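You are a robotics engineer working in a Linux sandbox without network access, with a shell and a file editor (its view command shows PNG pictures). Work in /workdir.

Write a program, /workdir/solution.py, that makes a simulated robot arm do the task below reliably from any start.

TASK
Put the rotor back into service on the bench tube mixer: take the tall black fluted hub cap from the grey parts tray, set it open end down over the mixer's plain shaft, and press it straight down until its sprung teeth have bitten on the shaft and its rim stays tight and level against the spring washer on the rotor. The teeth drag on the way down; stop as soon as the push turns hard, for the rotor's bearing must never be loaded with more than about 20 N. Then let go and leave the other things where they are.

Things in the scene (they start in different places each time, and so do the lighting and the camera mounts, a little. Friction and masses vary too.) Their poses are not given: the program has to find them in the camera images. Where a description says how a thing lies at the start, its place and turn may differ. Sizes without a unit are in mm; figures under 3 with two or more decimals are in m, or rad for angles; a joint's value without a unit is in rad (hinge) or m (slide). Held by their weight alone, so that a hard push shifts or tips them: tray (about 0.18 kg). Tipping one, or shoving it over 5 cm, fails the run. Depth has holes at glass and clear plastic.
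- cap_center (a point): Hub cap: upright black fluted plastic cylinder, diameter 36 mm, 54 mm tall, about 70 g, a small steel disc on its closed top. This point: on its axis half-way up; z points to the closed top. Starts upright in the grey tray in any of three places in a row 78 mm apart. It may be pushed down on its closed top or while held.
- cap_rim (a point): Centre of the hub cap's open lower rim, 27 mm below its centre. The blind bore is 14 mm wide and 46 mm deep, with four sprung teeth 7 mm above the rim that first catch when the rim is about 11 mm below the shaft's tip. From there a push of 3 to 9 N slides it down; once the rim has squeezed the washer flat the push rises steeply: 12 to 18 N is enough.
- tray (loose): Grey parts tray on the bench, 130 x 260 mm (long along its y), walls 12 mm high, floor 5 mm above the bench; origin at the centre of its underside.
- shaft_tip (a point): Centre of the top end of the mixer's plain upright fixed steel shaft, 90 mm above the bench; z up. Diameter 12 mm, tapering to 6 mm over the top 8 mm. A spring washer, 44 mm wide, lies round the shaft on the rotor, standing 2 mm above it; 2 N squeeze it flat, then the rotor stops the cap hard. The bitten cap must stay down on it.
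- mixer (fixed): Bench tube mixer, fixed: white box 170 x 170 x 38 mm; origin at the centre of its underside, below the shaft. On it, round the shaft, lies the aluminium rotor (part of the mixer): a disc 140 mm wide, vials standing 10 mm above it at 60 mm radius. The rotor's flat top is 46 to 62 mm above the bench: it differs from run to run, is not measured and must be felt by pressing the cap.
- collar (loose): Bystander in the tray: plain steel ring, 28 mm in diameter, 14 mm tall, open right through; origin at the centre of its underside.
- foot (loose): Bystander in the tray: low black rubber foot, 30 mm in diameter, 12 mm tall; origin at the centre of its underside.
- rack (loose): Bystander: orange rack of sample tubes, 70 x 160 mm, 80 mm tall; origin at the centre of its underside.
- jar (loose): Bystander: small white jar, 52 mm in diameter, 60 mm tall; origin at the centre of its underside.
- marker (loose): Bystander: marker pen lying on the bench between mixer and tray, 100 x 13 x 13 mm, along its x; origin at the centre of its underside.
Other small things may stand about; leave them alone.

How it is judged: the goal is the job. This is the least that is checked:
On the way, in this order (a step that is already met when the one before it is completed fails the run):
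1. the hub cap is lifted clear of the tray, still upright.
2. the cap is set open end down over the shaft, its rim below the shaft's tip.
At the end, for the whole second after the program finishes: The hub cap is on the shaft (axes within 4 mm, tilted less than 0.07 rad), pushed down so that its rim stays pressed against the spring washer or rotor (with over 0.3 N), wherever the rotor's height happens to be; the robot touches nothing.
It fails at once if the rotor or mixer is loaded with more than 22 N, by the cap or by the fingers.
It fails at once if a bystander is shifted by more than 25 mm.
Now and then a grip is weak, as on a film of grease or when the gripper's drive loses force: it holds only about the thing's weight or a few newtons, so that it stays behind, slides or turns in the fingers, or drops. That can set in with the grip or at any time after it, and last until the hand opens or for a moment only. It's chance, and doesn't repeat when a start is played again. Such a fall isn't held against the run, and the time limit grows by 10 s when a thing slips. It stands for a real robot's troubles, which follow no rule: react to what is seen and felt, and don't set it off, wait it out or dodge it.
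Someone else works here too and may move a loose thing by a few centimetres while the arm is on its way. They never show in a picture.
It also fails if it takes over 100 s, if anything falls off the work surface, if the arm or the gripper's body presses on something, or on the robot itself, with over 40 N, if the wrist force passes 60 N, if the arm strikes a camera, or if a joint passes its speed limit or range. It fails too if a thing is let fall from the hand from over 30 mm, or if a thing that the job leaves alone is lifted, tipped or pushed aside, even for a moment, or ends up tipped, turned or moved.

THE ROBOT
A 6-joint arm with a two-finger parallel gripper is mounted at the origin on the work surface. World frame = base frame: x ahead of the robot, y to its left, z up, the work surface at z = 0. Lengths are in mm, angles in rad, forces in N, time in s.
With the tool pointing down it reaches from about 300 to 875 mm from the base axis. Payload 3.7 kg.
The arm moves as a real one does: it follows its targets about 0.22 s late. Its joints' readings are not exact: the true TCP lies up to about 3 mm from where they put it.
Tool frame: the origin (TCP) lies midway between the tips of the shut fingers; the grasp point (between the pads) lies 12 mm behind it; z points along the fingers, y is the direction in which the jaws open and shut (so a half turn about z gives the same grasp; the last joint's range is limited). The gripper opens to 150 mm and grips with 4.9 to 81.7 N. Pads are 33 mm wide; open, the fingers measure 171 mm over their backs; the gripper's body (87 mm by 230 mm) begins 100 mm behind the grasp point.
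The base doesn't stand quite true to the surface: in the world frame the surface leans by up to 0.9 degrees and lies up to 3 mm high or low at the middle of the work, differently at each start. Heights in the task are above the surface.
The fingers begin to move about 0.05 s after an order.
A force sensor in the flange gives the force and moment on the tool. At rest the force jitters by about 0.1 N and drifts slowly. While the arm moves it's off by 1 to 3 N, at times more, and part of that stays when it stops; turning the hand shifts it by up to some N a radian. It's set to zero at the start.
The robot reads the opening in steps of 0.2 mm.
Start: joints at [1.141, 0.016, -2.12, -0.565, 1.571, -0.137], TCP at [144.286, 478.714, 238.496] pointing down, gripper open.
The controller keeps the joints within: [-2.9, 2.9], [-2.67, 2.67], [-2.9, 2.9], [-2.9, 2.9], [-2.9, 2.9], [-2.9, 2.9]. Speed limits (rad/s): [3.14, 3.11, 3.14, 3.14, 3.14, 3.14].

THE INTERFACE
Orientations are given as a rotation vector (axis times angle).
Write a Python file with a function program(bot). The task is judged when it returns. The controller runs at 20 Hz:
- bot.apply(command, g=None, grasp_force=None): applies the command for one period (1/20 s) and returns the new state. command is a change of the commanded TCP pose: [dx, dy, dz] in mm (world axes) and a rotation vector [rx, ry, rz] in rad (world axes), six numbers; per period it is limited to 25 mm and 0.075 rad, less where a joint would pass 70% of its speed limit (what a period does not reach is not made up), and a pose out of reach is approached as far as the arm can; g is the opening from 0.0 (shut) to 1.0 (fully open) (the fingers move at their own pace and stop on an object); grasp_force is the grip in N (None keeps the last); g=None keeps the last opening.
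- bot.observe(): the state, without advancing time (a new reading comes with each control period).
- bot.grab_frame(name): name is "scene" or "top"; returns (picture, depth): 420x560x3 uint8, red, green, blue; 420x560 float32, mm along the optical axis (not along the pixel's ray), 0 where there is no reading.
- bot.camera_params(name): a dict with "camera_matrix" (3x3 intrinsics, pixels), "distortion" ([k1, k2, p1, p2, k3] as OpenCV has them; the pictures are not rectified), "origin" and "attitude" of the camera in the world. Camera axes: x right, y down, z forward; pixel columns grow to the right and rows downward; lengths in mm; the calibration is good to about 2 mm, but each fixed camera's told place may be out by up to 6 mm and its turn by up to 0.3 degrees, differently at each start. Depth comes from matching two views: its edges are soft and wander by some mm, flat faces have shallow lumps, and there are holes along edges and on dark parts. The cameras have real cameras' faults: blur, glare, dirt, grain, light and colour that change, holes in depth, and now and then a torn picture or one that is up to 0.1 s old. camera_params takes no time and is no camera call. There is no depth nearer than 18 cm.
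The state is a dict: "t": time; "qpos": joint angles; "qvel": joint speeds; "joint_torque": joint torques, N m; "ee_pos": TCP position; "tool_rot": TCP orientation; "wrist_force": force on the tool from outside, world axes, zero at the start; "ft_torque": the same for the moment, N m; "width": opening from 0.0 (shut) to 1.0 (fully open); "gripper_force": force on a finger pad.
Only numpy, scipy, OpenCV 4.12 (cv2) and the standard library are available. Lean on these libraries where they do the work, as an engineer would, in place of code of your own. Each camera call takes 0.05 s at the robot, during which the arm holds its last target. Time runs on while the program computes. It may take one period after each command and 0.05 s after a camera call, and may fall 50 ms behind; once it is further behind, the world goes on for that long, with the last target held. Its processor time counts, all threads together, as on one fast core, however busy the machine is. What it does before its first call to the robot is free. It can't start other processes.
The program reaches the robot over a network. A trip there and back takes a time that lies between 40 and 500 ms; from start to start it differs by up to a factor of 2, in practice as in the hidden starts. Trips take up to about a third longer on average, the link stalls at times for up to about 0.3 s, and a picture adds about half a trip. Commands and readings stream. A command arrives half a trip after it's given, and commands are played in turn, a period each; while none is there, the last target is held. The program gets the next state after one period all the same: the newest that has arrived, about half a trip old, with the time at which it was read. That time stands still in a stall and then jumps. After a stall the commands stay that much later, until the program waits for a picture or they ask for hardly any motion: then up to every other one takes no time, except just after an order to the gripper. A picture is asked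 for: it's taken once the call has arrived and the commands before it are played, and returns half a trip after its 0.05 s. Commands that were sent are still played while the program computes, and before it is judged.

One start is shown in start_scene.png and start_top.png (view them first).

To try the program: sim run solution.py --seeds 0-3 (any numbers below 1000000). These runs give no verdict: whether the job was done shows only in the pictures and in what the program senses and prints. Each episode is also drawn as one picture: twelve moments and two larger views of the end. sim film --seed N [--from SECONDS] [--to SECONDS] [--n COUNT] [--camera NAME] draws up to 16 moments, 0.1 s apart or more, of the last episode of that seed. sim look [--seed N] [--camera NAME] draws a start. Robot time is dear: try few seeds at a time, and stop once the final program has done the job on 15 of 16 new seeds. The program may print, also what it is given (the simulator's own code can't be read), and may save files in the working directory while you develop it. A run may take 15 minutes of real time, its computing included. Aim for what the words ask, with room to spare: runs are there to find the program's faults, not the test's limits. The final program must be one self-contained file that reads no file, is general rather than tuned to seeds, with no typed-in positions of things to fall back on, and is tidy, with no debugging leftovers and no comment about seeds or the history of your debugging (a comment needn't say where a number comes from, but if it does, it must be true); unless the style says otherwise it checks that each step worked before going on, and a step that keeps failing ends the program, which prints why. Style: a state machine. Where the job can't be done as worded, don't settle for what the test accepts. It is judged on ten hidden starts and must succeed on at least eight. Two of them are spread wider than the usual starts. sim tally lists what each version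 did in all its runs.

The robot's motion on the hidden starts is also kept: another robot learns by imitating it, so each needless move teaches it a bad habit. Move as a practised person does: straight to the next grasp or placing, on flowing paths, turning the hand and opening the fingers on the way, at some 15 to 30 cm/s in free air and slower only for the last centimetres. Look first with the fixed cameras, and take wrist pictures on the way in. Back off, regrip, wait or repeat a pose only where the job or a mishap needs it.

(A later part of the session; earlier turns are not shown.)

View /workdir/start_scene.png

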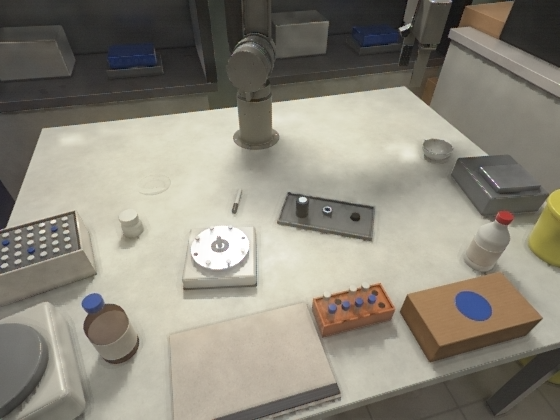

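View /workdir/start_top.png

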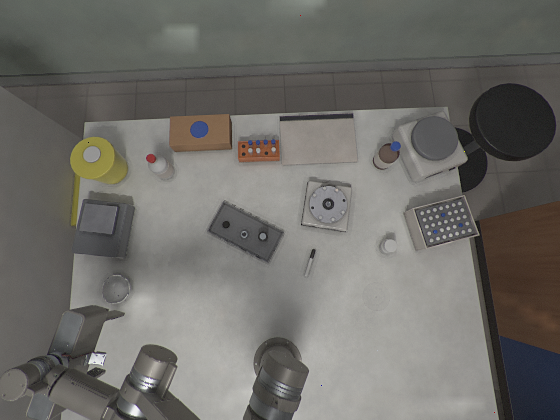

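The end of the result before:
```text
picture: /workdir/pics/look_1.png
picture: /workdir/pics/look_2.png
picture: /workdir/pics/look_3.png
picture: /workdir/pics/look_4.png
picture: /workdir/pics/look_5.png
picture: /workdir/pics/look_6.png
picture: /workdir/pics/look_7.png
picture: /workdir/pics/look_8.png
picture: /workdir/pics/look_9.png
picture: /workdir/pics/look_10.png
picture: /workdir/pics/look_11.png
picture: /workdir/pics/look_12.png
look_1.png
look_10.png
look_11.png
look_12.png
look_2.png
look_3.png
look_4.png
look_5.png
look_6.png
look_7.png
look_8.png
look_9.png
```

```bash
cd /workdir; python3 -c "
import cv2,numpy as np
a=[cv2.imread(f'pics/look_{i}.png') for i in range(1,13)];print(a[0].shape)
cv2.imwrite('v.png',np.vstack([np.hstack(a[i:i+3]) for i in range(0,12,3)]))"
```

View /workdir/v.png

```text
(420, 560, 3)
```

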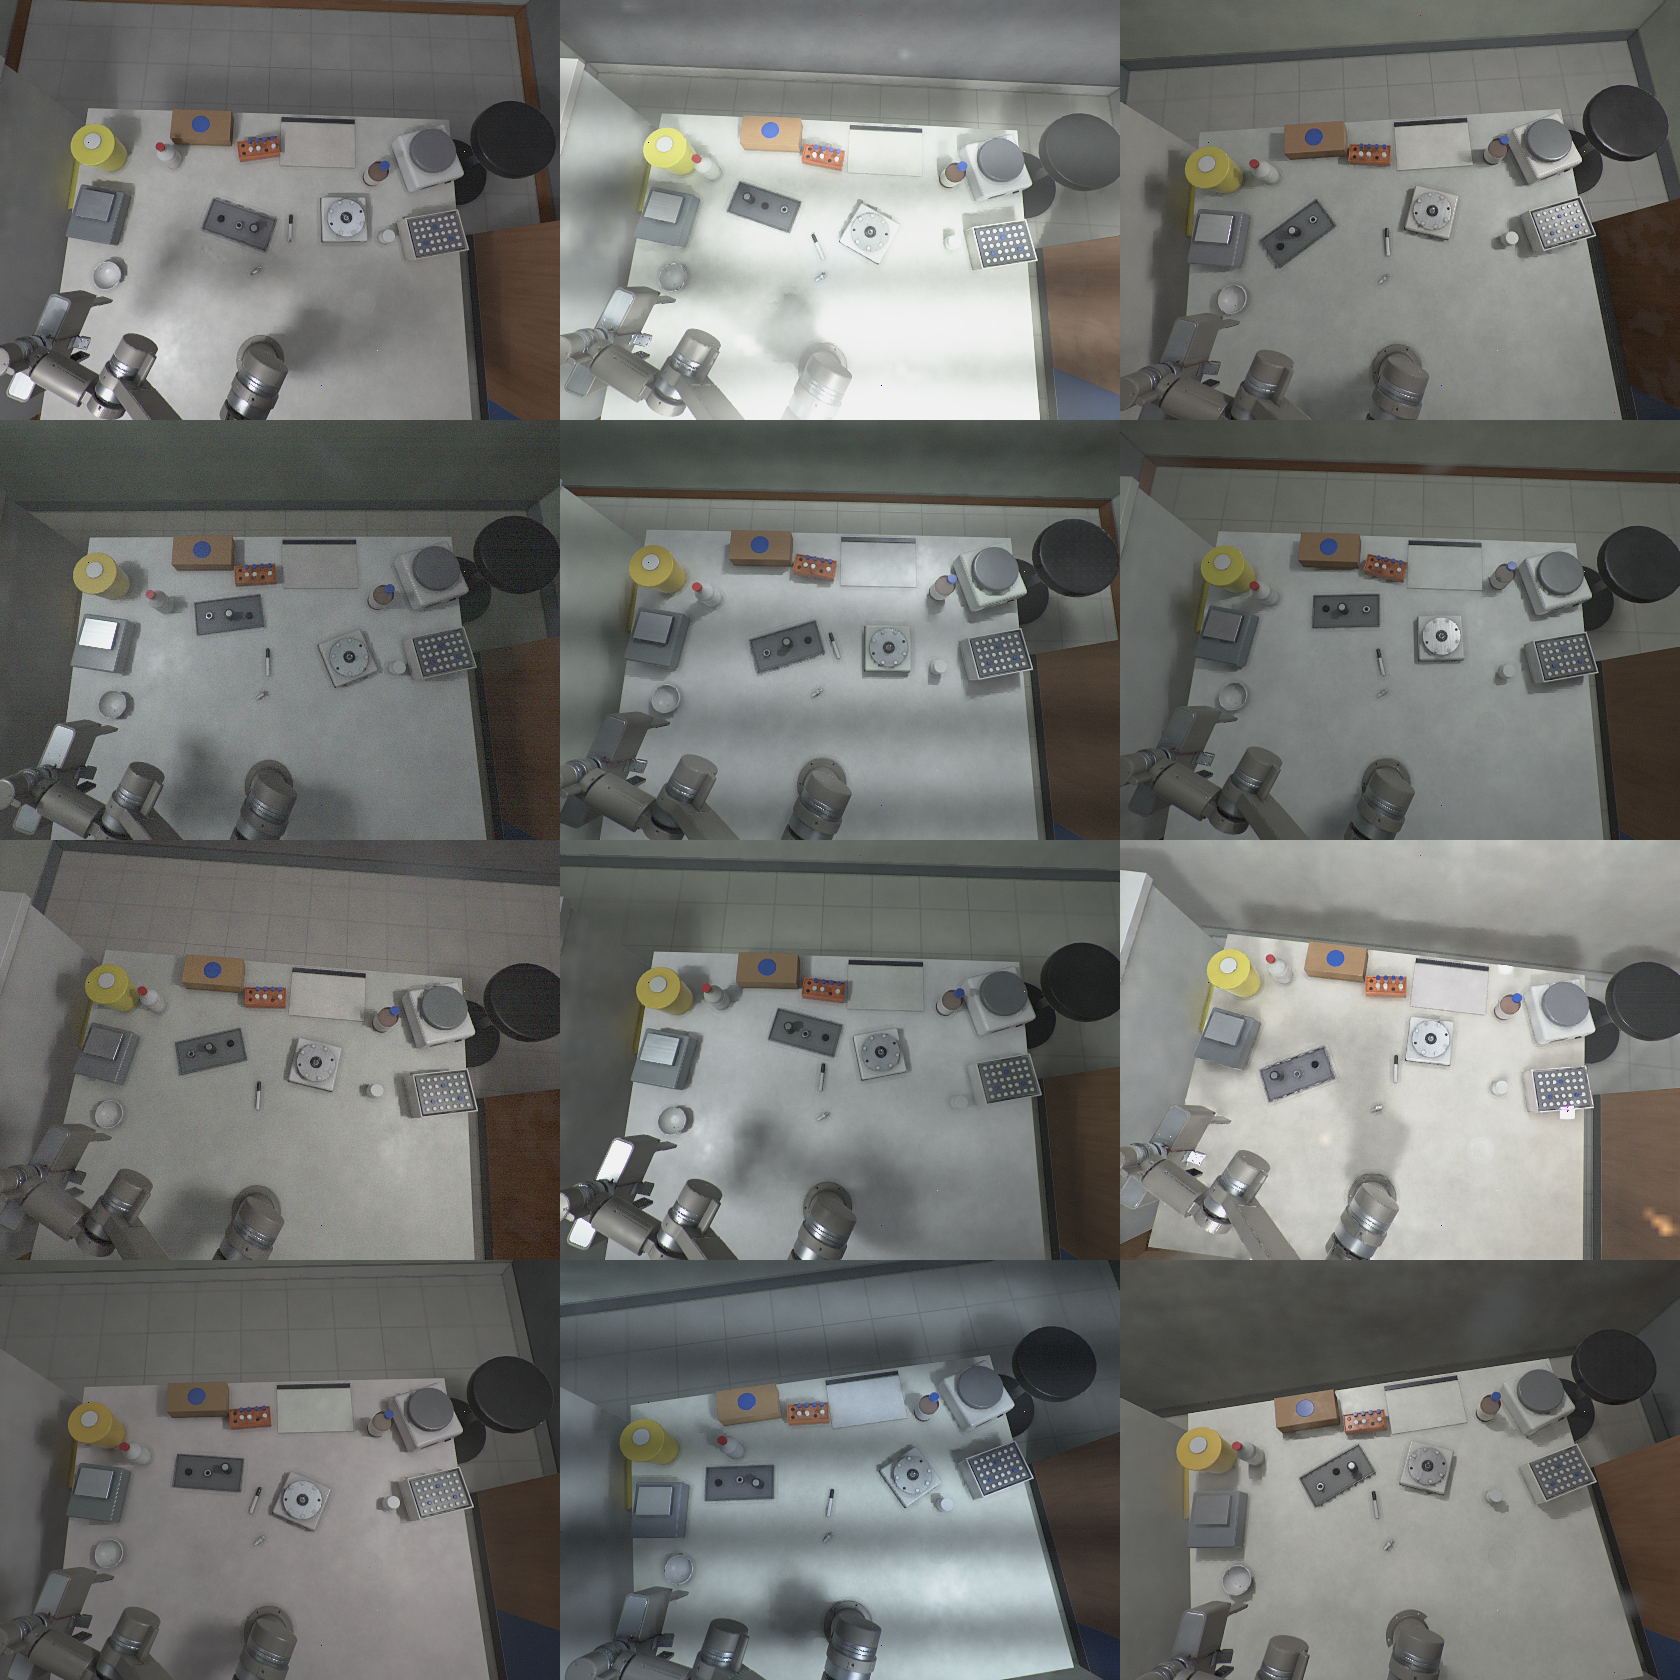

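```bash
cd /workdir; cat > vis.py <<'E'
import cv2
import numpy as np
from scipy.optimize import least_squares
from scipy.spatial.transform import Rotation

# Sizes of the things (mm); heights are above the bench.
CAP_RADIUS, CAP_HEIGHT = 18.0, 54.0
TRAY_FLOOR = 5.0
BOX_HALF, BOX_HEIGHT = 85.0, 38.0
ROTOR_RADIUS, ROTOR_LOWEST, ROTOR_HIGHEST = 70.0, 46.0, 62.0
SHAFT_RADIUS, SHAFT_TIP = 6.0, 90.0

# The part of the bench that is searched, and the cell size of its height map.
MAP_CORNER, MAP_SHAPE, CELL = np.array([150.0, -700.0]), (190, 350), 4.0


# ---------------------------------------------------------------- vision

def hit_cylinder(origin, rays, x, y, radius, bottom, top):
    """Depth at which each ray, coming from above, meets an upright cylinder (inf: a miss)."""
    ox, oy = origin[0] - x, origin[1] - y
    dx, dy, dz = rays
    a, b = dx * dx + dy * dy, dx * ox + dy * oy
    disc = b * b - a * (ox * ox + oy * oy - radius * radius)
    root = np.sqrt(np.maximum(disc, 0))
    near = np.maximum((-b - root) / a, (top - origin[2]) / dz)
    far = np.minimum((-b + root) / a, (bottom - origin[2]) / dz)
    return np.where((disc > 0) & (near < far), near, np.inf)


def hit_box(origin, rays, x, y, yaw, half, top):
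    """Depth at which each ray, coming from above, meets a square box (inf: a miss)."""
    near, far = (top - origin[2]) / rays[2], np.inf
    for c, s in ((np.cos(yaw), np.sin(yaw)), (-np.sin(yaw), np.cos(yaw))):
        start = c * (origin[0] - x) + s * (origin[1] - y)
        along = c * rays[0] + s * rays[1] + 1e-12
        t0, t1 = (-half - start) / along, (half - start) / along
        near, far = np.maximum(near, np.minimum(t0, t1)), np.minimum(far, np.maximum(t0, t1))
    return np.where(near < far, near, np.inf)


class Camera:
    """A fixed depth camera. Its results are in its own bench frame: x, y as the world's, z above the bench."""

    def __init__(self, params):
        self.matrix, self.distortion = params["camera_matrix"], params["distortion"]
        self.origin = np.array(params["origin"], float)
        self.turn = Rotation.from_rotvec(params["attitude"]).as_matrix()
        pixels = np.dstack(np.meshgrid(np.arange(560.0), np.arange(420.0)))
        flat = cv2.undistortPoints(pixels.reshape(-1, 1, 2), self.matrix, self.distortion)
        self.rays = np.dstack([flat.reshape(pixels.shape), np.ones(pixels.shape[:2])]) @ self.turn.T

    def points(self, depth):
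        """The depth picture's points over the searched part of the bench."""
        pts = self.origin + self.rays[depth > 0] * depth[depth > 0, None]
        cells = (pts[:, :2] - MAP_CORNER) / CELL
        return pts[np.all((cells >= 0) & (cells < MAP_SHAPE), axis=1)]

    def level(self, depth):
        """Fit the bench's plane and make it z = 0; returns its normal in the world."""
        pts = self.points(depth)[::5]
        design = np.c_[pts[:, :2] - pts[:, :2].mean(0), np.ones(len(pts))]
        plane = np.array([0, 0, np.median(pts[np.abs(pts[:, 2]) < 30, 2])])
        for band in (15, 8, 5, 4, 4):
            near = np.abs(design @ plane - pts[:, 2]) < band
            plane = np.linalg.lstsq(design[near], pts[near, 2], rcond=None)[0]
        normal = np.array([-plane[0], -plane[1], 1.0])
        tilt = Rotation.align_vectors([0, 0, 1], normal)[0].as_matrix()
        pivot = np.append(pts[:, :2].mean(0), plane[2])
        self.origin = tilt @ (self.origin - pivot) + pivot * [1, 1, 0]
        self.turn, self.rays = tilt @ self.turn, self.rays @ tilt.T
        self.plane=plane
        return normal

    def height_map(self, depth):
        """Greatest height seen in each cell, leaving out the arm overhead (nan: unseen)."""
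        pts = self.points(depth)
        pts = pts[pts[:, 2] < SHAFT_TIP - 10]
        heights = np.full(MAP_SHAPE, np.nan)
        np.fmax.at(heights, tuple(((pts[:, :2] - MAP_CORNER) / CELL).astype(int).T), pts[:, 2])
        return heights

    def window(self, centre, reach):
        """Picture window that holds a ball of radius `reach` round `centre`."""
        local = (np.asarray(centre, float) - self.origin) @ self.turn
        u, v = cv2.projectPoints(local[None], np.zeros(3), np.zeros(3), self.matrix, self.distortion)[0].ravel()
        r = reach * self.matrix[0, 0] * np.linalg.norm(local) / local[2] ** 2
        return np.s_[max(int(v - r), 0):int(v + r) + 2, max(int(u - r), 0):int(u + r) + 2]

    def fit(self, depth, window, render, guess, steps, use=True, fine=3):
        """Fit a shape's parameters so that its softened depth picture matches the real one."""
        seen = depth[window]
        use = (seen > 0) & use
        rays = cv2.resize(self.rays[window], None, fx=fine, fy=fine).transpose(2, 0, 1).copy()

        def misfit(p):
            drawn = cv2.resize(render(rays, p), seen.shape[::-1], interpolation=cv2.INTER_AREA)
            self.dbg=(cv2.GaussianBlur(drawn, (0, 0), BLUR) - seen)*use
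            return self.dbg[use]

        def slopes(p):
            return np.column_stack([(misfit(p + d) - misfit(p - d)) / (2 * d.sum()) for d in np.diag(steps)])

        best = least_squares(misfit, guess, slopes, loss="cauchy", f_scale=5.0, x_scale=steps, max_nfev=12, ftol=1e-3)
        misfit(best.x)
        return best.x, np.mean(np.abs(best.fun) < 6)
BLUR=0.8

def ring_share(heights, inner, outer, low, high):
    """For each cell, the share of the seen cells in a ring round it that are between two heights."""
    offsets = np.arange(-int(outer / CELL), int(outer / CELL) + 1) * CELL
    radius = np.hypot(*np.meshgrid(offsets, offsets))
    ring = ((radius >= inner) & (radius <= outer)).astype(np.float32)
    good, seen = (cv2.filter2D(mask.astype(np.float32), -1, ring, borderType=cv2.BORDER_CONSTANT)
                  for mask in ((heights > low) & (heights < high), np.isfinite(heights)))
    return good / np.maximum(seen, 0.4 * ring.sum())


def best_cell(score):
    cell = np.unravel_index(np.argmax(score), score.shape)
    return MAP_CORNER + (np.array(cell) + 0.5) * CELL, score[cell]


def find_cap(cam, depth):
    heights = cam.height_map(depth)
    sc=ring_share(heights, 0, 15, 45, 68) * ring_share(heights, 26, 42, -8, 24)*ring_share(heights, 42, 60, -8, 24)
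    (x, y), score = best_cell(sc)
    i,j=np.unravel_index(np.argmax(sc), sc.shape); sc[i-10:i+10,j-10:j+10]=0

    def render(rays, p):
        cap = hit_cylinder(cam.origin, rays, p[0], p[1], p[4], -20, p[2])
        return np.minimum(cap, (p[3] - cam.origin[2]) / rays[2])

    p, match = cam.fit(depth, cam.window([x, y, 32], 38), render, [x, y, 59, 5,18], [0.5] * 5)
    return np.r_[p,score,sc.max(),match]


def find_mixer(cam, depth):
    heights = cam.height_map(depth)
    sc=ring_share(heights, 15, 62, 42, 70) * ring_share(heights, 75, 83, 28, 44)*ring_share(heights, 125, 135, -8, 24)
    (x, y), score = best_cell(sc)
    i,j=np.unravel_index(np.argmax(sc), sc.shape); sc[i-15:i+15,j-15:j+15]=0
    pts = cam.points(depth)
    spot = pts[:, 0] - x + 1j * (pts[:, 1] - y)
    corners = spot[(np.abs(spot) > 95) & (np.abs(spot) < 120) & (np.abs(pts[:, 2] - BOX_HEIGHT) < 6)]
    yaw = np.angle(-np.sum(corners ** 4)) / 4
    rotor = np.median(pts[np.abs(spot) < 50, 2])

    def render(rays, p):
        x, y, rotor, yaw, bench = p
        return np.minimum.reduce([
            hit_box(cam.origin, rays, x, y, yaw, BOX_HALF, bench + BOX_HEIGHT),
            hit_cylinder(cam.origin, rays, x, y, ROTOR_RADIUS, rotor - 6, rotor),
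            hit_cylinder(cam.origin, rays, x, y, SHAFT_RADIUS, 0, bench + SHAFT_TIP-3),
            (bench - cam.origin[2]) / rays[2]])

    p, match = cam.fit(depth, cam.window([x, y, 30], 120), render, [x, y, rotor, yaw, 0], [0.7, 0.7, 0.7, 0.01, 0.7], fine=2)
    return np.r_[p,score,sc.max(),match]
E
cat > v2.py <<'E'
from vis import *
import pickle,time,sys,vis
np.set_printoptions(precision=2,suppress=True,linewidth=200)
rows=[]
for i in range(6):
    d=pickle.load(open(f'data/s{i}.pkl','rb'));row=[]
    for n in('scene','top'):
        c=Camera(d[n]['p']);c.level(d[n]['f'][0][1]);print(i,n,c.plane*[1e3,1e3,1])
        for im,dp in d[n]['f']:
            t=time.process_time();a=find_cap(c,dp);da=c.dbg;t1=time.process_time();b=find_mixer(c,dp);db=c.dbg
            print('  ',a,b,b[:2]-a[:2],'%.2f %.2f'%(t1-t,time.process_time()-t1))
        row+=[cv2.resize(np.clip(128+x*12,0,255).astype(np.uint8),(300,300),interpolation=0) for x in (da,db)]
    rows.append(np.hstack(row))
cv2.imwrite('v.png',np.vstack(rows))
E
python3 v2.py
```

View /workdir/v.png

```text
0 scene [-2.92 11.87  9.87]
   [580.41 103.45  56.25   2.27  17.82   0.97   0.89   0.88] [ 474.23 -261.97   57.05   -0.48   -0.88    0.87    0.1     0.91] [-106.18 -365.42] 0.04 0.12
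   [580.17 104.1   54.51   2.9   18.35   0.96   0.82   0.89] [ 474.5  -261.77   56.94   -0.49   -0.87    0.9     0.1     0.92] [-105.66 -365.87] 0.04 0.11
   [581.03 102.48  56.16   3.56  18.05   0.94   0.86   0.87] [ 474.3  -261.95   56.86   -0.48   -0.97    0.92    0.1     0.91] [-106.74 -364.43] 0.04 0.12
0 top [1.17 9.47 6.62]
   [588.11 106.01  56.71   3.54  18.81   0.98   0.93   0.97] [ 481.86 -260.09   57.69   -0.49   -0.43    0.95    0.09    0.93] [-106.25 -366.1 ] 0.03 0.07
   [588.51 106.01  56.94   3.59  18.56   0.99   0.94   0.97] [ 482.15 -259.33   57.79   -0.49   -0.25    0.95    0.08    0.93] [-106.36 -365.34] 0.03 0.08
   [588.62 106.    56.12   3.96  18.42   0.97   0.96   0.97] [ 482.09 -260.14   57.74   -0.49   -0.73    0.94    0.09    0.92] [-106.53 -366.14] 0.03 0.08
1 scene [-8.39  1.71 -2.21]
   [595.54 344.85  53.48   3.13  18.6    0.96   0.85   0.88] [ 578.47 -161.17   52.01    0.14   -0.9     0.98    0.14    0.92] [ -17.07 -506.02] 0.04 0.16
   [594.33 344.98  53.55   4.08  18.46   0.98   0.82   0.83] [ 578.06 -161.71   52.22    0.13   -0.98    0.97    0.15    0.91] [ -16.28 -506.68] 0.14 0.36
   [596.02 344.7   52.41   3.26  18.83   0.95   0.84   0.88] [ 578.39 -161.96   52.32    0.14   -1.02    0.97    0.13    0.92] [ -17.63 -506.66] 0.16 0.30
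1 top [-11.7    4.12  -0.33]
   [586.62 353.41  55.49   3.44  18.36   0.99   0.94   0.94] [ 571.47 -152.21   52.51    0.13   -1.16    0.97    0.11    0.92] [ -15.16 -505.62] 0.03 0.07
   [587.11 352.9   58.26   4.62  18.46   0.97   0.93   0.95] [ 571.25 -151.38   52.33    0.14   -0.89    0.96    0.13    0.92] [ -15.86 -504.27] 0.03 0.07
   [587.38 353.27  56.31   3.4   18.74   0.98   0.92   0.95] [ 571.49 -151.55   52.6     0.13   -1.09    0.97    0.12    0.92] [ -15.89 -504.82] 0.03 0.08
2 scene [ 4.83 15.39  1.31]
   [450.91 126.96  53.29   3.11  17.66   0.92   0.87   0.73] [ 528.62 -283.45   50.75    0.21   -0.86    0.98    0.14    0.93] [  77.7 -410.4] 0.04 0.11
   [450.27 126.55  55.81   3.99  17.13   0.9    0.88   0.82] [ 529.04 -283.1    51.06    0.2    -0.65    0.97    0.14    0.93] [  78.77 -409.65] 0.04 0.11
   [451.01 127.68  53.77   3.68  17.65   0.94   0.87   0.82] [ 528.76 -283.75   51.34    0.2    -0.85    0.97    0.16    0.92] [  77.75 -411.43] 0.03 0.11
2 top [ 6.6  11.01  5.11]
   [452.47 125.16  55.11   3.99  17.43   1.     0.93   0.93] [ 532.84 -285.62   51.31    0.21   -1.03    0.98    0.1     0.93] [  80.36 -410.78] 0.03 0.07
   [451.46 124.7   56.69   3.16  16.99   0.98   0.91   0.95] [ 533.36 -285.81   51.06    0.21   -0.63    0.98    0.1     0.92] [  81.9  -410.51] 0.03 0.07
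   [453.68 124.43  57.64   3.43  17.23   0.98   0.88   0.94] [ 533.93 -285.49   51.71    0.22   -1.21    0.97    0.11    0.92] [  80.24 -409.91] 0.03 0.07
3 scene [18.19  2.23 -3.68]
   [554.78 123.46  57.03   3.97  16.77   0.91   0.85   0.88] [ 544.13 -249.93   48.06    0.09   -1.01    1.      0.13    0.93] [ -10.65 -373.4 ] 0.04 0.11
   [554.76 124.24  56.46   3.62  17.41   0.93   0.88   0.9 ] [ 544.28 -250.47   48.26    0.1    -0.8     1.      0.13    0.93] [ -10.48 -374.71] 0.04 0.11
   [554.18 124.63  55.66   4.48  17.4    0.93   0.86   0.87] [ 543.79 -250.16   48.38    0.09   -0.66    1.      0.14    0.93] [ -10.39 -374.79] 0.04 0.09
3 top [15.83  0.67 -3.17]
   [555.09 120.22  56.15   3.31  19.06   1.     0.89   0.96] [ 543.71 -253.55   48.82    0.09   -1.08    0.99    0.11    0.93] [ -11.37 -373.77] 0.03 0.08
   [556.17 120.07  55.18   3.69  18.24   1.     0.91   0.94] [ 543.69 -254.18   48.6     0.08   -0.73    0.99    0.12    0.93] [ -12.48 -374.25] 0.03 0.08
   [555.3  119.27  58.16   3.15  18.26   0.98   0.94   0.93] [ 543.29 -254.3    48.77    0.08   -1.17    0.99    0.11    0.93] [ -12.01 -373.56] 0.03 0.08
4 scene [-9.51 -2.25  7.45]
   [532.93 312.39  53.56   4.66  17.95   0.94   0.89   0.84] [ 562.01 -211.15   58.27    0.26   -0.47    0.91    0.12    0.92] [  29.07 -523.55] 0.04 0.12
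   [532.24 311.8   53.8    4.7   17.81   0.92   0.89   0.86] [ 562.26 -211.22   58.8     0.25   -0.45    0.91    0.12    0.92] [  30.01 -523.03] 0.04 0.12
   [533.02 313.84  52.4    5.    18.12   0.94   0.86   0.85] [ 562.3  -211.09   58.53    0.25   -0.68    0.93    0.13    0.92] [  29.28 -524.93] 0.04 0.11
4 top [-9.19 -2.77 -4.04]
   [532.6  313.14  54.76   3.67  18.65   0.98   0.95   0.93] [ 560.52 -212.53   59.43    0.23   -1.26    0.95    0.11    0.92] [  27.92 -525.68] 0.03 0.07
   [ 434.33 -399.78   59.      0.08   23.52    0.96    0.95    0.94] [ 560.16 -211.83   59.39    0.23   -1.07    0.95    0.1     0.92] [125.83 187.95] 0.03 0.07
   [532.91 313.2   54.73   3.74  18.56   0.99   0.94   0.95] [ 560.22 -211.92   59.35    0.23   -1.16    0.95    0.1     0.92] [  27.31 -525.12] 0.03 0.08
5 scene [-1.01 10.64  0.33]
   [583.51  38.1   55.33   4.15  18.22   0.95   0.86   0.87] [ 486.79 -251.49   51.79   -0.42   -0.8     0.96    0.12    0.92] [ -96.73 -289.59] 0.04 0.11
   [583.39  39.81  56.93   4.19  17.63   0.95   0.87   0.9 ] [ 486.42 -251.48   51.86   -0.42   -0.63    0.94    0.11    0.92] [ -96.96 -291.29] 0.04 0.10
   [583.03  38.86  56.53   4.16  18.65   0.96   0.86   0.91] [ 485.93 -252.17   51.8    -0.41   -0.76    0.94    0.12    0.92] [ -97.11 -291.03] 0.04 0.10
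5 top [ 0.6  12.84 -2.36]
   [582.89  41.29  56.96   4.08  17.77   1.     0.98   0.91] [ 484.04 -250.71   51.96   -0.42   -0.49    0.97    0.09    0.93] [ -98.85 -291.99] 0.03 0.07
   [582.77  39.51  55.92   3.52  17.08   0.98   0.93   0.9 ] [ 484.07 -249.93   52.13   -0.42   -0.79    0.96    0.09    0.93] [ -98.7  -289.44] 0.03 0.07
   [584.39  40.04  57.28   3.58  17.09   0.95   0.91   0.95] [ 484.56 -250.46   51.87   -0.42   -0.69    0.97    0.09    0.92] [ -99.83 -290.5 ] 0.03 0.08
```

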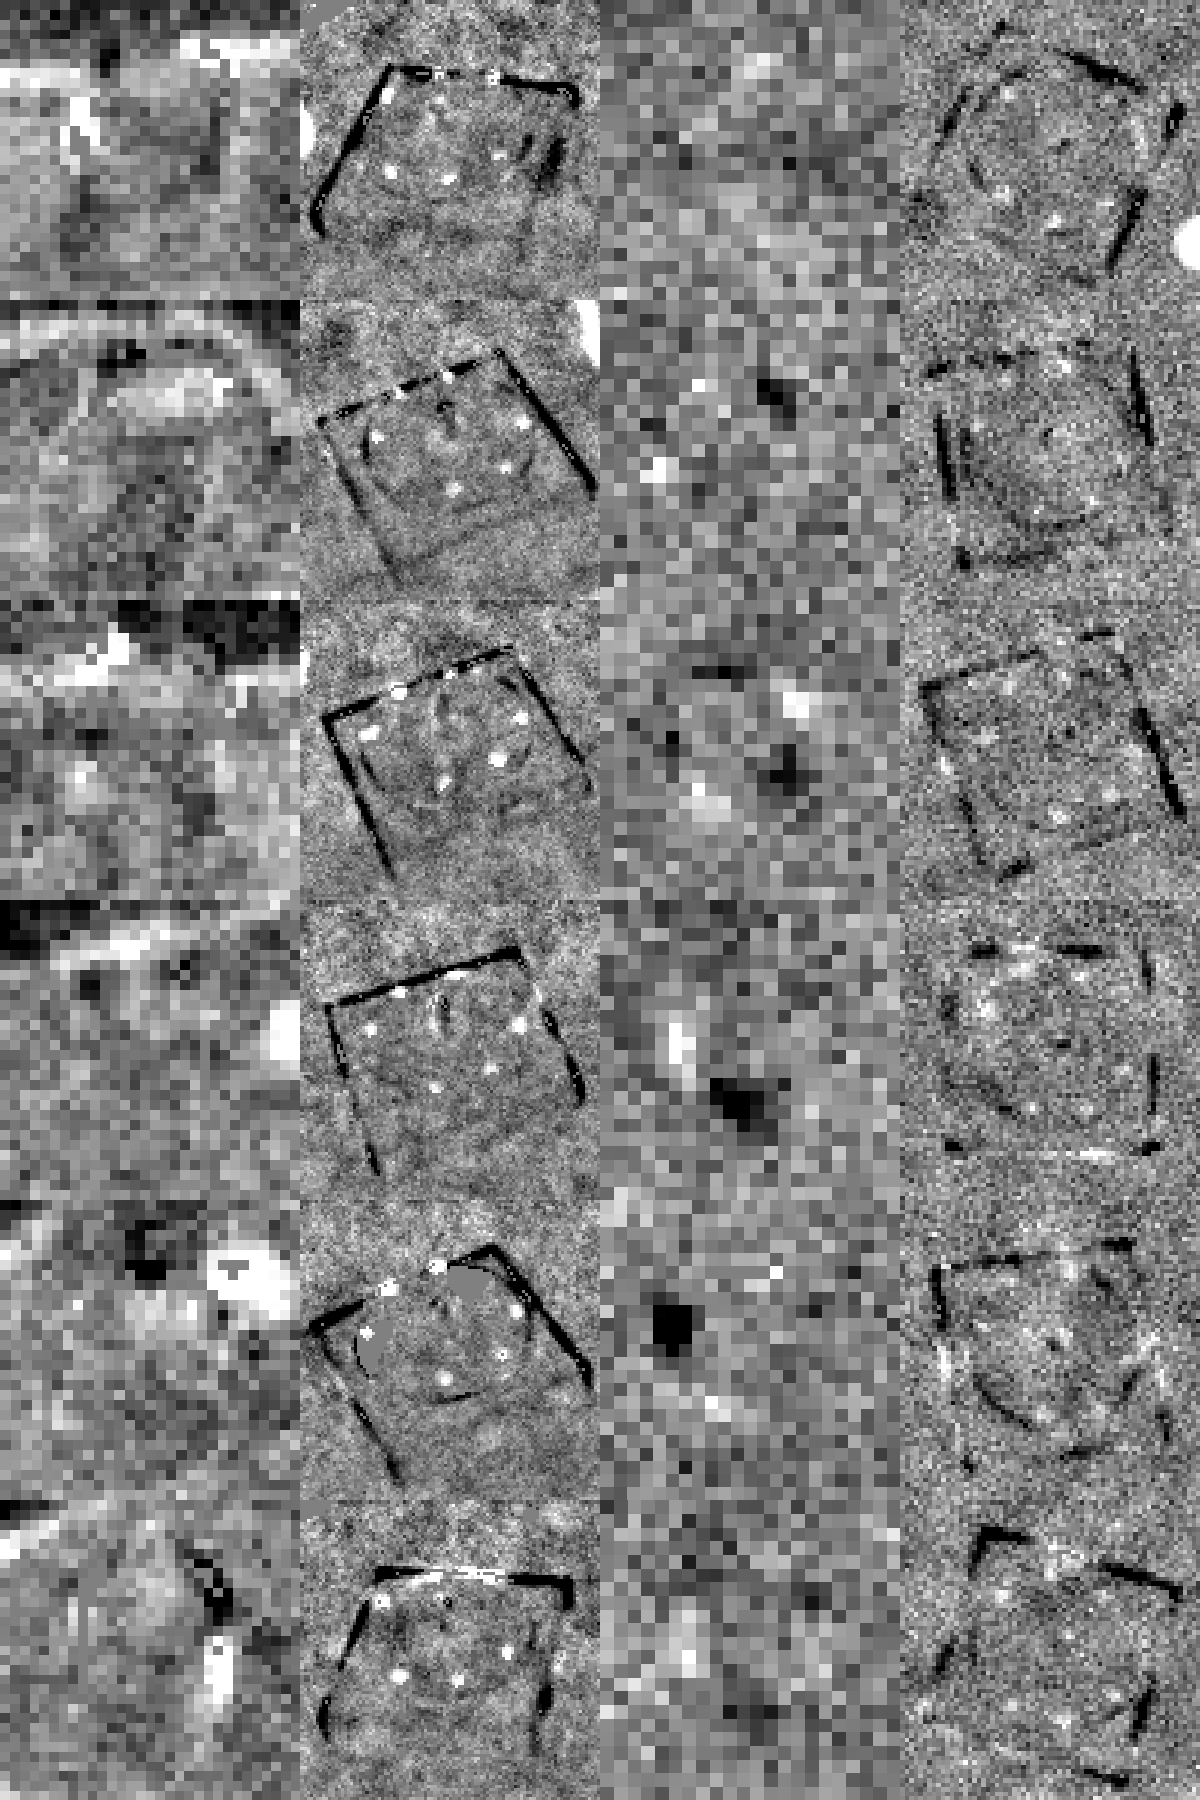

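```bash
cd /workdir; cat vis.py > exp1.py; cat >> exp1.py <<'E'
import pickle
def program(bot):
    cams={n:Camera(bot.camera_params(n)) for n in('scene','top')}
    D={n:dict(p=bot.camera_params(n),f=[]) for n in cams}; L=[]; D['log']=L;D['st']=[]
    caps=[];mix=[];nor=[]
    for n,c in cams.items():
        f=bot.grab_frame(n);D[n]['f'].append(f);nor.append(c.level(f[1]));caps.append(find_cap(c,f[1]));mix.append(find_mixer(c,f[1]))
    cap=np.mean(caps,0);m=np.mean(mix,0);print(caps,mix)
    s=bot.observe();pos=s['ee_pos'].copy();R=Rotation.from_rotvec(s['tool_rot'])
    def step(d,r=(0,0,0),**k):
        nonlocal s,pos
        s=bot.apply(np.r_[d,r],**k);pos=pos+d
        L.append(np.r_[s['t'],pos,s['ee_pos'],s['wrist_force'],s['ft_torque'],s['width']*150,s['gripper_force']])
    def move(p,T,r=np.zeros(3),**k):
        u=np.linspace(0,1,int(T*20)+1);w=np.diff(10*u**3-15*u**4+6*u**5);d=np.array(p)-pos
        for x in w: step(d*x,r*x,**k)
    def wait(n,**k):
        for i in range(n): step(np.zeros(3),**k)
    def pic():
        for n in ('scene','scene','top'): D[n]['f'].append(bot.grab_frame(n))
        D['st'].append(bot.observe())
    r=(Rotation.from_rotvec([np.pi,0,0])*R.inv()).as_rotvec()
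    move([*cap[:2],100],2.8,r,g=0.6);pic()
    move([*cap[:2],30],0.9);wait(4);wait(25,g=0,grasp_force=40)
    move([*cap[:2],135],1);move([*m[:2],130],2.2);pic();wait(10)
    f0=np.mean([l[7:10] for l in L[-8:]],0)
    for i in range(900):
        f=s['wrist_force']-f0
        if np.linalg.norm(f)>13 or pos[2]<62:break
        step(np.array([0,0,-0.2 if pos[2]>m[2]+25+6 else -0.05]))
    wait(30);pic();wait(20,g=0.5);move(pos+[0,0,80],1);pic()
    pickle.dump(D,open('data/e_%d.pkl'%int(abs(D['top']['p']['origin'][0])*1000),'wb'))
E
sim run exp1.py --seeds 2-3; cat > pl.py <<'E'
import pickle,sys,numpy as np
np.set_printoptions(precision=2,suppress=True,linewidth=200,threshold=100000)
L=np.array(pickle.load(open(sys.argv[1],'rb'))['log']);L[:,10:13]*=100
a,b,k=map(float,sys.argv[2:5]);print(L[(L[:,0]>=a)&(L[:,0]<=b)][::int(k)])
E
python3 pl.py data/e_306702.pkl 4 100 5
```

```text
seed 2: ran (42.55 s, 0.34 s of it while the program computed)
  peaks (forces smoothed over 0.04 s; joint_speed as a share of its limit): {'wrist_N': 17.0, 'joint_speed': 0.25}
  printed:
    [array([450.36741349, 127.6211917 ,  55.41434593,   3.45392612,
            17.1368738 ,   0.92979127,   0.86288929,   0.80559085]), array([452.56207897, 124.57028036,  56.63190838,   3.87051737,
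            16.79923251,   1.        ,   0.94267517,   0.9489603 ])] [array([ 5.28534060e+02, -2.82790723e+02,  5.09160175e+01,  2.04031523e-01,
           -8.59619085e-01,  9.73861933e-01,  1.47496670e-01,  9.23526397e-01]), array([ 5.33260569e+02, -2.85149537e+02,  5.10787014e+01,  2.09767932e-01,
           -1.19648323e+00,  9.76525843e-01,  9.97063667e-02,  9.26348780e-01])]
seed 3: ran (39.85 s, 0.34 s of it while the program computed)
  peaks (forces smoothed over 0.04 s; joint_speed as a share of its limit): {'wrist_N': 16.31, 'joint_speed': 0.24}
  printed:
    [array([554.68879791, 123.85524191,  56.83720976,   3.80435275,
            17.95044773,   0.97484279,   0.83480299,   0.8877551 ]), array([555.57020664, 119.21244456,  57.47687008,   2.84368244,
            18.35564917,   1.        ,   0.94838709,   0.93983402])] [array([ 5.44081322e+02, -2.50538726e+02,  4.84460998e+01,  8.82746378e-02,
           -8.63008124e-01,  9.90338147e-01,  1.38534263e-01,  9.29121401e-01]), array([ 5.43739720e+02, -2.53767589e+02,  4.88449613e+01,  8.56198968e-02,
           -1.07291979e+00,  9.83575583e-01,  1.28052771e-01,  9.28603402e-01])]
seed 2 drawn, picture: /workdir/pics/film_8_2.png
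seed 3 drawn, picture: /workdir/pics/film_8_3.png
2 run
[[   5.12  555.13  121.53   99.89  555.36  122.03  100.53   -0.31   -1.5     0.07   -3.21    0.42   -1.53   90.04    0.  ]
 [   5.37  555.13  121.53   85.31  555.35  122.01  100.52   -0.34   -1.28    0.07   -3.2     0.72   -1.29   90.04    0.  ]
 [   5.62  555.13  121.53   50.89  556.55  122.14   99.01    0.28   -1.48    0.2    -2.7    -0.67   -2.35   90.04    0.  ]
 [   5.87  555.13  121.53   30.81  556.01  122.09   77.63    0.16   -0.78    0.18   -2.1    -1.22   -1.42   90.04    0.  ]
 [   6.12  555.13  121.53   30.    555.07  121.99   45.76    0.57   -2.41   -0.16   -4.35   -1.31   -1.96   90.04    0.  ]
 [   6.37  555.13  121.53   30.    555.12  122.01   32.22    0.12   -1.56   -0.39   -3.52   -0.88    0.51   90.04    0.  ]
 [   6.62  555.13  121.53   30.    555.7   122.05   31.35    0.29   -1.47    0.38   -1.05   -1.7    -1.06   69.45    0.  ]
 [   6.87  555.13  121.53   30.    555.61  121.97   30.92   -0.53   -1.59    1.86   -5.24   15.22   -0.69   35.44   40.  ]
 [   7.12  555.13  121.53   30.    555.65  121.98   30.9    -1.32   -1.73    4.36   -8.61   33.84    0.59   35.44   40.  ]
 [   7.37  555.13  121.53   30.    555.66  121.97   30.89   -1.65   -1.84    5.74   -9.73   44.58   -0.46   35.44   40.  ]
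 [   7.62  555.13  121.53   36.08  555.66  121.98   30.89   -1.74   -2.1     5.8   -10.25   42.62   -0.38   35.44   40.  ]
 [   7.87  555.13  121.53   72.72  555.66  121.97   30.92   -0.95   -2.19    3.87   -8.04   26.88   -1.93   35.44   40.  ]
 [   8.12  555.13  121.53  117.88  553.54  121.77   42.66    0.47   -2.64   -1.54   -4.37    0.55   -0.7    35.44   40.  ]
 [   8.37  555.13  121.53  134.88  555.08  121.93   82.98   -0.13   -2.4    -0.65   -2.47   -1.45   -0.88   35.44   40.  ]
 [   8.62  555.06  119.1   134.97  556.05  122.02  122.07   -0.08   -1.51   -0.93   -2.5    -0.57   -2.1    35.44   40.  ]
 [   8.87  554.44   98.56  134.69  555.2   121.86  133.53   -0.05   -1.6    -1.9    -1.63   -0.61   -0.7    35.44   40.  ]
 [   9.12  553.02   51.3   134.06  555.49  115.44  135.06    1.12   -1.18   -1.55    2.43   -1.63   -2.51   35.44   40.  ]
 [   9.37  550.94  -18.13  133.13  554.32   88.46  134.76   -0.58   -0.48   -1.08    0.79   -0.15   -1.79   35.44   40.  ]
 [   9.62  548.57  -96.98  132.08  553.16   36.37  134.23   -0.31   -1.29   -0.65    0.27   -2.14   -0.51   35.44   40.  ]
 [   9.86  546.39 -169.48  131.11  551.3   -32.12  133.74    0.3    -1.75   -0.85   -1.8    -2.39   -2.8    35.44   40.  ]
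 [  10.12  544.82 -221.88  130.41  549.17 -111.83  133.54   -0.63   -0.69   -1.5    -4.98   -0.54   -2.23   35.44   40.  ]
 [  10.37  544.05 -247.56  130.06  546.66 -179.89  132.57   -1.54   -0.76   -1.91   -7.69    1.49    1.77   35.44   40.  ]
 [  10.62  543.91 -252.15  130.    544.84 -226.34  131.65   -0.2    -3.16   -2.11   -9.57    0.82   -1.71   35.44   40.  ]
 [  12.09  543.91 -252.15  130.    544.15 -251.64  130.53    0.22   -1.26   -1.3    -3.74   -1.78   -0.94   35.44   40.  ]
 [  12.34  543.91 -252.15  130.    544.14 -251.65  130.54   -0.02   -1.5    -1.46   -3.21   -2.7    -0.99   35.44   40.  ]
 [  12.59  543.91 -252.15  129.    544.13 -251.64  130.51   -0.05   -1.18   -1.76   -2.27   -1.53   -2.18   35.44   40.  ]
 [  12.84  543.91 -252.15  128.    544.07 -251.61  130.17    0.06   -0.99   -1.21   -2.45   -0.19   -1.22   35.44   40.  ]
 [  13.09  543.91 -252.15  127.    544.45 -251.84  129.59    0.1    -1.34   -1.19   -4.15    0.4    -0.85   35.44   40.  ]
 [  13.34  543.91 -252.15  126.    544.19 -251.68  128.37   -0.07   -1.49   -0.91   -3.3     0.1    -1.49   35.44   40.  ]
 [  13.59  543.91 -252.15  125.    544.14 -251.67  127.33    0.31   -1.61   -1.7    -1.41   -0.6     0.42   35.44   40.  ]
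 [  13.83  543.91 -252.15  124.    544.14 -251.65  126.35    0.46   -1.34   -0.85   -2.41   -1.63    1.44   35.44   40.  ]
 [  14.09  543.91 -252.15  123.    544.14 -251.65  125.33   -0.25   -1.35   -0.98   -1.83   -0.16   -0.38   35.44   40.  ]
 [  14.34  543.91 -252.15  122.    544.14 -251.64  124.33    0.38   -1.21   -1.18   -2.32   -1.24   -0.73   35.44   40.  ]
 [  14.58  543.91 -252.15  121.    544.14 -251.65  123.36    0.2    -1.57   -0.89   -3.32   -0.88   -2.65   35.44   40.  ]
 [  14.84  543.91 -252.15  120.    544.14 -251.65  122.31   -0.55   -1.81   -1.35   -2.93   -0.47   -1.47   35.44   40.  ]
 [  15.09  543.91 -252.15  119.    544.13 -251.65  121.32    0.09   -1.72   -1.1    -6.1    -2.91   -0.07   35.44   40.  ]
 [  15.34  543.91 -252.15  118.    544.14 -251.64  120.33    0.02   -1.67   -0.59   -2.07    0.11   -0.14   35.44   40.  ]
 [  15.59  543.91 -252.15  117.    544.13 -251.64  119.31    0.06   -2.08   -1.05   -3.91    0.96    1.08   35.44   40.  ]
 [  15.84  543.91 -252.15  116.    544.11 -251.67  118.31    0.48   -1.8    -0.9    -4.58   -2.65   -1.69   35.44   40.  ]
 [  16.09  543.91 -252.15  115.    544.11 -251.67  117.31    0.06   -1.81   -1.12   -3.34   -0.57   -2.98   35.44   40.  ]
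 [  16.34  543.91 -252.15  114.    544.12 -251.67  116.33    0.27   -1.85   -0.94   -4.74   -0.39   -2.91   35.44   40.  ]
 [  16.59  543.91 -252.15  113.    544.13 -251.67  115.33    0.     -1.65   -0.61   -2.71   -0.62   -0.85   35.44   40.  ]
 [  16.83  543.91 -252.15  112.    544.12 -251.67  114.35    0.14   -1.63   -0.98   -4.47   -2.28   -0.88   35.44   40.  ]
 [  17.09  543.91 -252.15  111.    544.12 -251.67  113.32    0.19   -1.32   -0.6    -5.19   -1.9     0.9    35.44   40.  ]
 [  17.34  543.91 -252.15  110.    544.11 -251.68  112.32    0.26   -1.44   -0.65   -3.03   -2.6    -0.3    35.44   40.  ]
 [  17.59  543.91 -252.15  109.    544.12 -251.67  111.32    0.41   -1.35   -0.9    -1.8    -1.8     1.08   35.44   40.  ]
 [  17.84  543.91 -252.15  108.    544.13 -251.67  110.33    0.31   -1.25   -0.7    -4.12   -1.13   -1.04   35.44   40.  ]
 [  18.09  543.91 -252.15  107.    544.13 -251.67  109.33    0.33   -1.35   -0.5    -3.98   -1.25   -3.03   35.44   40.  ]
 [  18.34  543.91 -252.15  106.    544.23 -251.71  108.44    1.18   -1.09   -0.07    8.29  -15.64   -0.67   35.44   40.  ]
 [  18.59  543.91 -252.15  105.    544.33 -251.61  107.48    1.69   -0.62    0.43   27.09  -29.37   -2.23   35.44   40.  ]
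 [  18.84  543.91 -252.15  104.    544.23 -251.48  106.37    0.79    0.68    1.07   57.61  -19.47   -1.13   35.44   40.  ]
 [  19.08  543.91 -252.15  103.    544.11 -251.4   105.26    0.52    0.94    1.11   73.93   -3.83   -1.29   35.44   40.01]
 [  19.34  543.91 -252.15  102.    544.18 -251.44  104.27    0.54    1.39    1.7    90.15   -8.47   -0.33   35.44   40.01]
 [  19.59  543.91 -252.15  101.    544.13 -251.43  103.23    0.5     2.44    2.19  116.19   -0.8    -0.6    35.44   40.01]
 [  19.84  543.91 -252.15  100.    544.19 -251.47  102.31    0.85    3.24    1.68  130.7    -6.24   -0.87   35.44   40.01]
 [  20.09  543.91 -252.15   99.    544.14 -251.47  101.23    0.86    3.55    1.37  133.6   -19.45   -2.27   35.44   40.01]
 [  20.34  543.91 -252.15   98.    544.24 -251.51  100.34    0.8     3.76    1.94  146.94  -21.79   -0.83   35.44   40.01]
 [  20.59  543.91 -252.15   97.    544.22 -251.48   99.26    2.03    3.52    0.32  136.74  -41.57   -0.74   35.44   40.01]
 [  20.83  543.91 -252.15   96.    544.2  -251.48   98.27    1.54    3.45    0.39  138.83  -42.1    -1.67   35.44   40.01]
 [  21.09  543.91 -252.15   95.    544.22 -251.49   97.25    1.71    3.31    0.16  146.03  -45.11   -0.66   35.44   40.01]
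 [  21.33  543.91 -252.15   94.    544.23 -251.48   96.29    1.72    3.89    0.73  153.13  -45.22   -2.14   35.44   40.01]
 [  21.59  543.91 -252.15   93.    544.23 -251.47   95.26    1.83    4.06    0.62  154.95  -48.76   -3.57   35.44   40.01]
 [  21.84  543.91 -252.15   92.    544.22 -251.45   94.25    2.03    4.31    0.98  161.94  -51.74   -0.41   35.44   40.02]
 [  22.09  543.91 -252.15   91.    544.26 -251.45   93.28    2.14    4.21    0.4   159.54  -52.49   -3.4    35.44   40.02]
 [  22.34  543.91 -252.15   90.    544.26 -251.44   92.26    2.03    4.99    1.23  163.81  -51.24   -1.28   35.44   40.02]
 [  22.59  543.91 -252.15   89.    544.27 -251.43   91.28    2.4     4.44    1.29  163.35  -54.8    -2.55   35.44   40.01]
 [  22.84  543.91 -252.15   88.    544.27 -251.41   90.27    2.52    4.67    0.81  165.62  -53.91   -0.43   35.44   40.01]
 [  23.08  543.91 -252.15   87.    544.3  -251.4    89.33    2.62    4.7     0.67  164.81  -59.49    1.18   35.44   40.01]
 [  23.33  543.91 -252.15   86.    544.32 -251.4    88.34    2.91    4.55    0.97  166.43  -56.22   -1.58   35.44   40.01]
 [  23.59  543.91 -252.15   85.    544.32 -251.38   87.29    2.7     4.97    0.36  171.07  -57.89   -1.75   35.44   40.01]
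 [  23.83  543.91 -252.15   84.    544.33 -251.38   86.34    2.77    5.31    0.84  170.1   -61.3    -0.59   35.44   40.01]
 [  24.09  543.91 -252.15   83.    544.34 -251.36   85.3     2.63    4.96    0.86  171.5   -61.29   -0.27   35.44   40.01]
 [  24.34  543.91 -252.15   82.    544.36 -251.36   84.32    2.62    5.23    0.37  170.67  -62.12   -1.2    35.44   40.01]
 [  24.59  543.91 -252.15   81.    544.37 -251.35   83.32    2.74    5.06    0.95  174.18  -63.38   -1.93   35.44   40.01]
 [  24.83  543.91 -252.15   80.    544.39 -251.35   82.37    2.63    5.26    1.01  175.81  -63.62   -1.32   35.44   40.01]
 [  25.09  543.91 -252.15   79.45  544.4  -251.34   81.34    2.54    5.44    1.45  181.01  -59.9    -0.71   35.44   40.01]
 [  25.34  543.91 -252.15   79.2   544.4  -251.32   80.39    2.43    5.47    0.97  175.35  -65.59   -1.92   35.44   40.01]
 [  25.59  543.91 -252.15   78.95  544.41 -251.31   79.95    2.55    5.44    1.09  178.83  -66.63   -1.42   35.44   40.01]
 [  25.84  543.91 -252.15   78.7   544.41 -251.32   79.69    2.94    5.45    0.31  177.8   -66.94   -2.19   35.44   40.01]
 [  26.08  543.91 -252.15   78.45  544.41 -251.32   79.44    2.52    5.59    0.21  176.52  -69.59   -1.06   35.44   40.01]
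 [  26.33  543.91 -252.15   78.2   544.43 -251.32   79.22    2.81    5.22    0.67  178.56  -68.35   -1.88   35.44   40.01]
 [  26.59  543.91 -252.15   77.95  544.41 -251.33   78.94    3.04    5.56    0.49  176.09  -69.86   -1.26   35.44   40.01]
 [  26.84  543.91 -252.15   77.7   544.42 -251.31   78.68    2.66    5.3     0.77  175.86  -66.28   -2.96   35.44   40.01]
 [  27.09  543.91 -252.15   77.45  544.43 -251.31   78.46    2.62    5.62    0.96  179.43  -65.01   -1.25   35.44   40.01]
 [  27.34  543.91 -252.15   77.2   544.42 -251.3    78.17    2.91    5.32    0.63  178.46  -68.24   -1.76   35.44   40.01]
 [  27.59  543.91 -252.15   76.95  544.44 -251.3    77.95    3.06    5.02    0.09  177.73  -66.51   -0.65   35.44   40.01]
 [  27.84  543.91 -252.15   76.7   544.42 -251.29   77.67    2.49    5.58    1.01  182.96  -60.76    0.16   35.44   40.01]
 [  28.08  543.91 -252.15   76.45  544.42 -251.28   77.43    3.13    5.01    0.08  176.63  -72.21   -1.78   35.44   40.01]
 [  28.34  543.91 -252.15   76.2   544.44 -251.28   77.2     2.17    5.67    1.26  190.23  -60.7    -2.68   35.44   40.01]
 [  28.59  543.91 -252.15   75.95  544.43 -251.28   76.93    2.71    5.34    0.71  181.75  -67.4    -3.05   35.44   40.01]
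 [  28.84  543.91 -252.15   75.7   544.44 -251.28   76.7     2.97    5.29    0.62  179.43  -68.94   -1.74   35.44   40.01]
 [  29.09  543.91 -252.15   75.45  544.44 -251.28   76.45    2.82    5.24    1.23  183.7   -65.63   -1.15   35.44   40.01]
 [  29.34  543.91 -252.15   75.2   544.43 -251.29   76.19    3.04    5.01    1.03  178.4   -69.08   -1.4    35.44   40.01]
 [  29.59  543.91 -252.15   74.95  544.43 -251.28   75.93    3.08    5.36    0.79  181.2   -71.13   -2.76   35.44   40.01]
 [  29.83  543.91 -252.15   74.7   544.49 -251.27   75.76    2.94    5.66    0.77  185.77  -67.12   -0.14   35.44   40.01]
 [  30.09  543.91 -252.15   74.45  544.51 -251.27   75.53    2.7     5.74    2.26  194.64  -59.03   -2.26   35.44   40.01]
 [  30.34  543.91 -252.15   74.2   544.52 -251.28   75.28    3.17    5.48    1.48  188.78  -70.5    -3.29   35.44   40.01]
 [  30.59  543.91 -252.15   73.95  544.55 -251.29   75.08    2.55    5.61    2.29  195.89  -60.19   -1.95   35.44   40.01]
 [  30.84  543.91 -252.15   73.7   544.56 -251.29   74.82    2.89    5.96    2.24  193.89  -61.07   -2.73   35.44   40.01]
 [  31.09  543.91 -252.15   73.45  544.59 -251.29   74.6     2.67    6.03    2.39  195.62  -57.88    0.19   35.44   40.01]
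 [  31.34  543.91 -252.15   73.2   544.6  -251.29   74.38    2.82    6.01    2.29  194.44  -59.48   -2.94   35.44   40.01]
 [  31.59  543.91 -252.15   72.95  544.61 -251.28   74.15    3.01    6.14    2.32  195.15  -60.75   -0.88   35.44   40.01]
 [  31.84  543.91 -252.15   72.7   544.64 -251.29   73.94    2.88    6.29    2.47  199.63  -59.29   -1.65   35.44   40.01]
 [  32.09  543.91 -252.15   72.45  544.71 -251.29   73.77    1.99    6.39    3.79  211.8   -42.93   -1.32   35.44   40.01]
 [  32.34  543.91 -252.15   72.2   544.83 -251.31   73.74    1.2     7.72    5.54  234.67  -18.25   -0.82   35.44   40.01]
 [  32.59  543.91 -252.15   72.05  544.9  -251.33   73.71   -0.61    8.57    8.17  261.5    20.6    -0.28   35.44   40.01]
 [  32.84  543.91 -252.15   72.05  544.98 -251.35   73.7    -2.36    9.5    11.19  275.9    67.22   -2.19   35.44   40.02]
 [  33.09  543.91 -252.15   72.05  545.01 -251.33   73.69   -2.57    9.51   11.5   280.18   71.03   -0.32   35.44   40.02]
 [  33.34  543.91 -252.15   72.05  545.02 -251.36   73.7    -2.68    9.73   11.55  280.86   71.44   -2.56   35.44   40.02]
 [  33.59  543.91 -252.15   72.05  545.01 -251.34   73.69   -2.25    9.64   11.4   278.53   68.35    0.31   35.44   40.02]
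 [  33.84  543.91 -252.15   72.05  545.02 -251.35   73.71   -2.07    9.92   11.52  279.13   68.14   -2.16   35.44   40.01]
 [  35.32  543.91 -252.15   72.05  545.01 -251.35   73.7    -2.39    9.56   11.08  277.39   68.86   -3.03   35.44   40.02]
 [  35.57  543.91 -252.15   72.05  544.33 -252.41   73.48    0.63   -0.84    0.45   -4.25   -1.2    -0.54   40.28    0.  ]
 [  35.82  543.91 -252.15   72.05  544.06 -252.35   72.61    0.71   -1.64    0.03   -1.25   -0.44    0.1    73.75    0.  ]
 [  36.07  543.91 -252.15   72.05  544.1  -252.01   72.51    0.71   -1.62    0.17   -2.41   -1.49   -1.79   75.      0.  ]
 [  36.32  543.91 -252.15   72.73  544.13 -251.91   72.5     0.61   -1.68   -0.19   -3.54   -0.14   -0.95   75.      0.  ]
 [  36.57  543.91 -252.15   90.86  544.02 -251.79   72.38    0.33   -1.58    0.41   -2.86   -1.31   -1.44   75.      0.  ]
 [  36.82  543.91 -252.15  126.65  542.55 -250.89   74.38    0.18   -1.62   -0.74   -4.33   -1.02   -1.48   75.      0.  ]
 [  37.07  543.91 -252.15  149.92  543.87 -251.69   99.53    0.4    -2.74   -0.84   -4.16   -0.46    0.52   75.      0.  ]]
```

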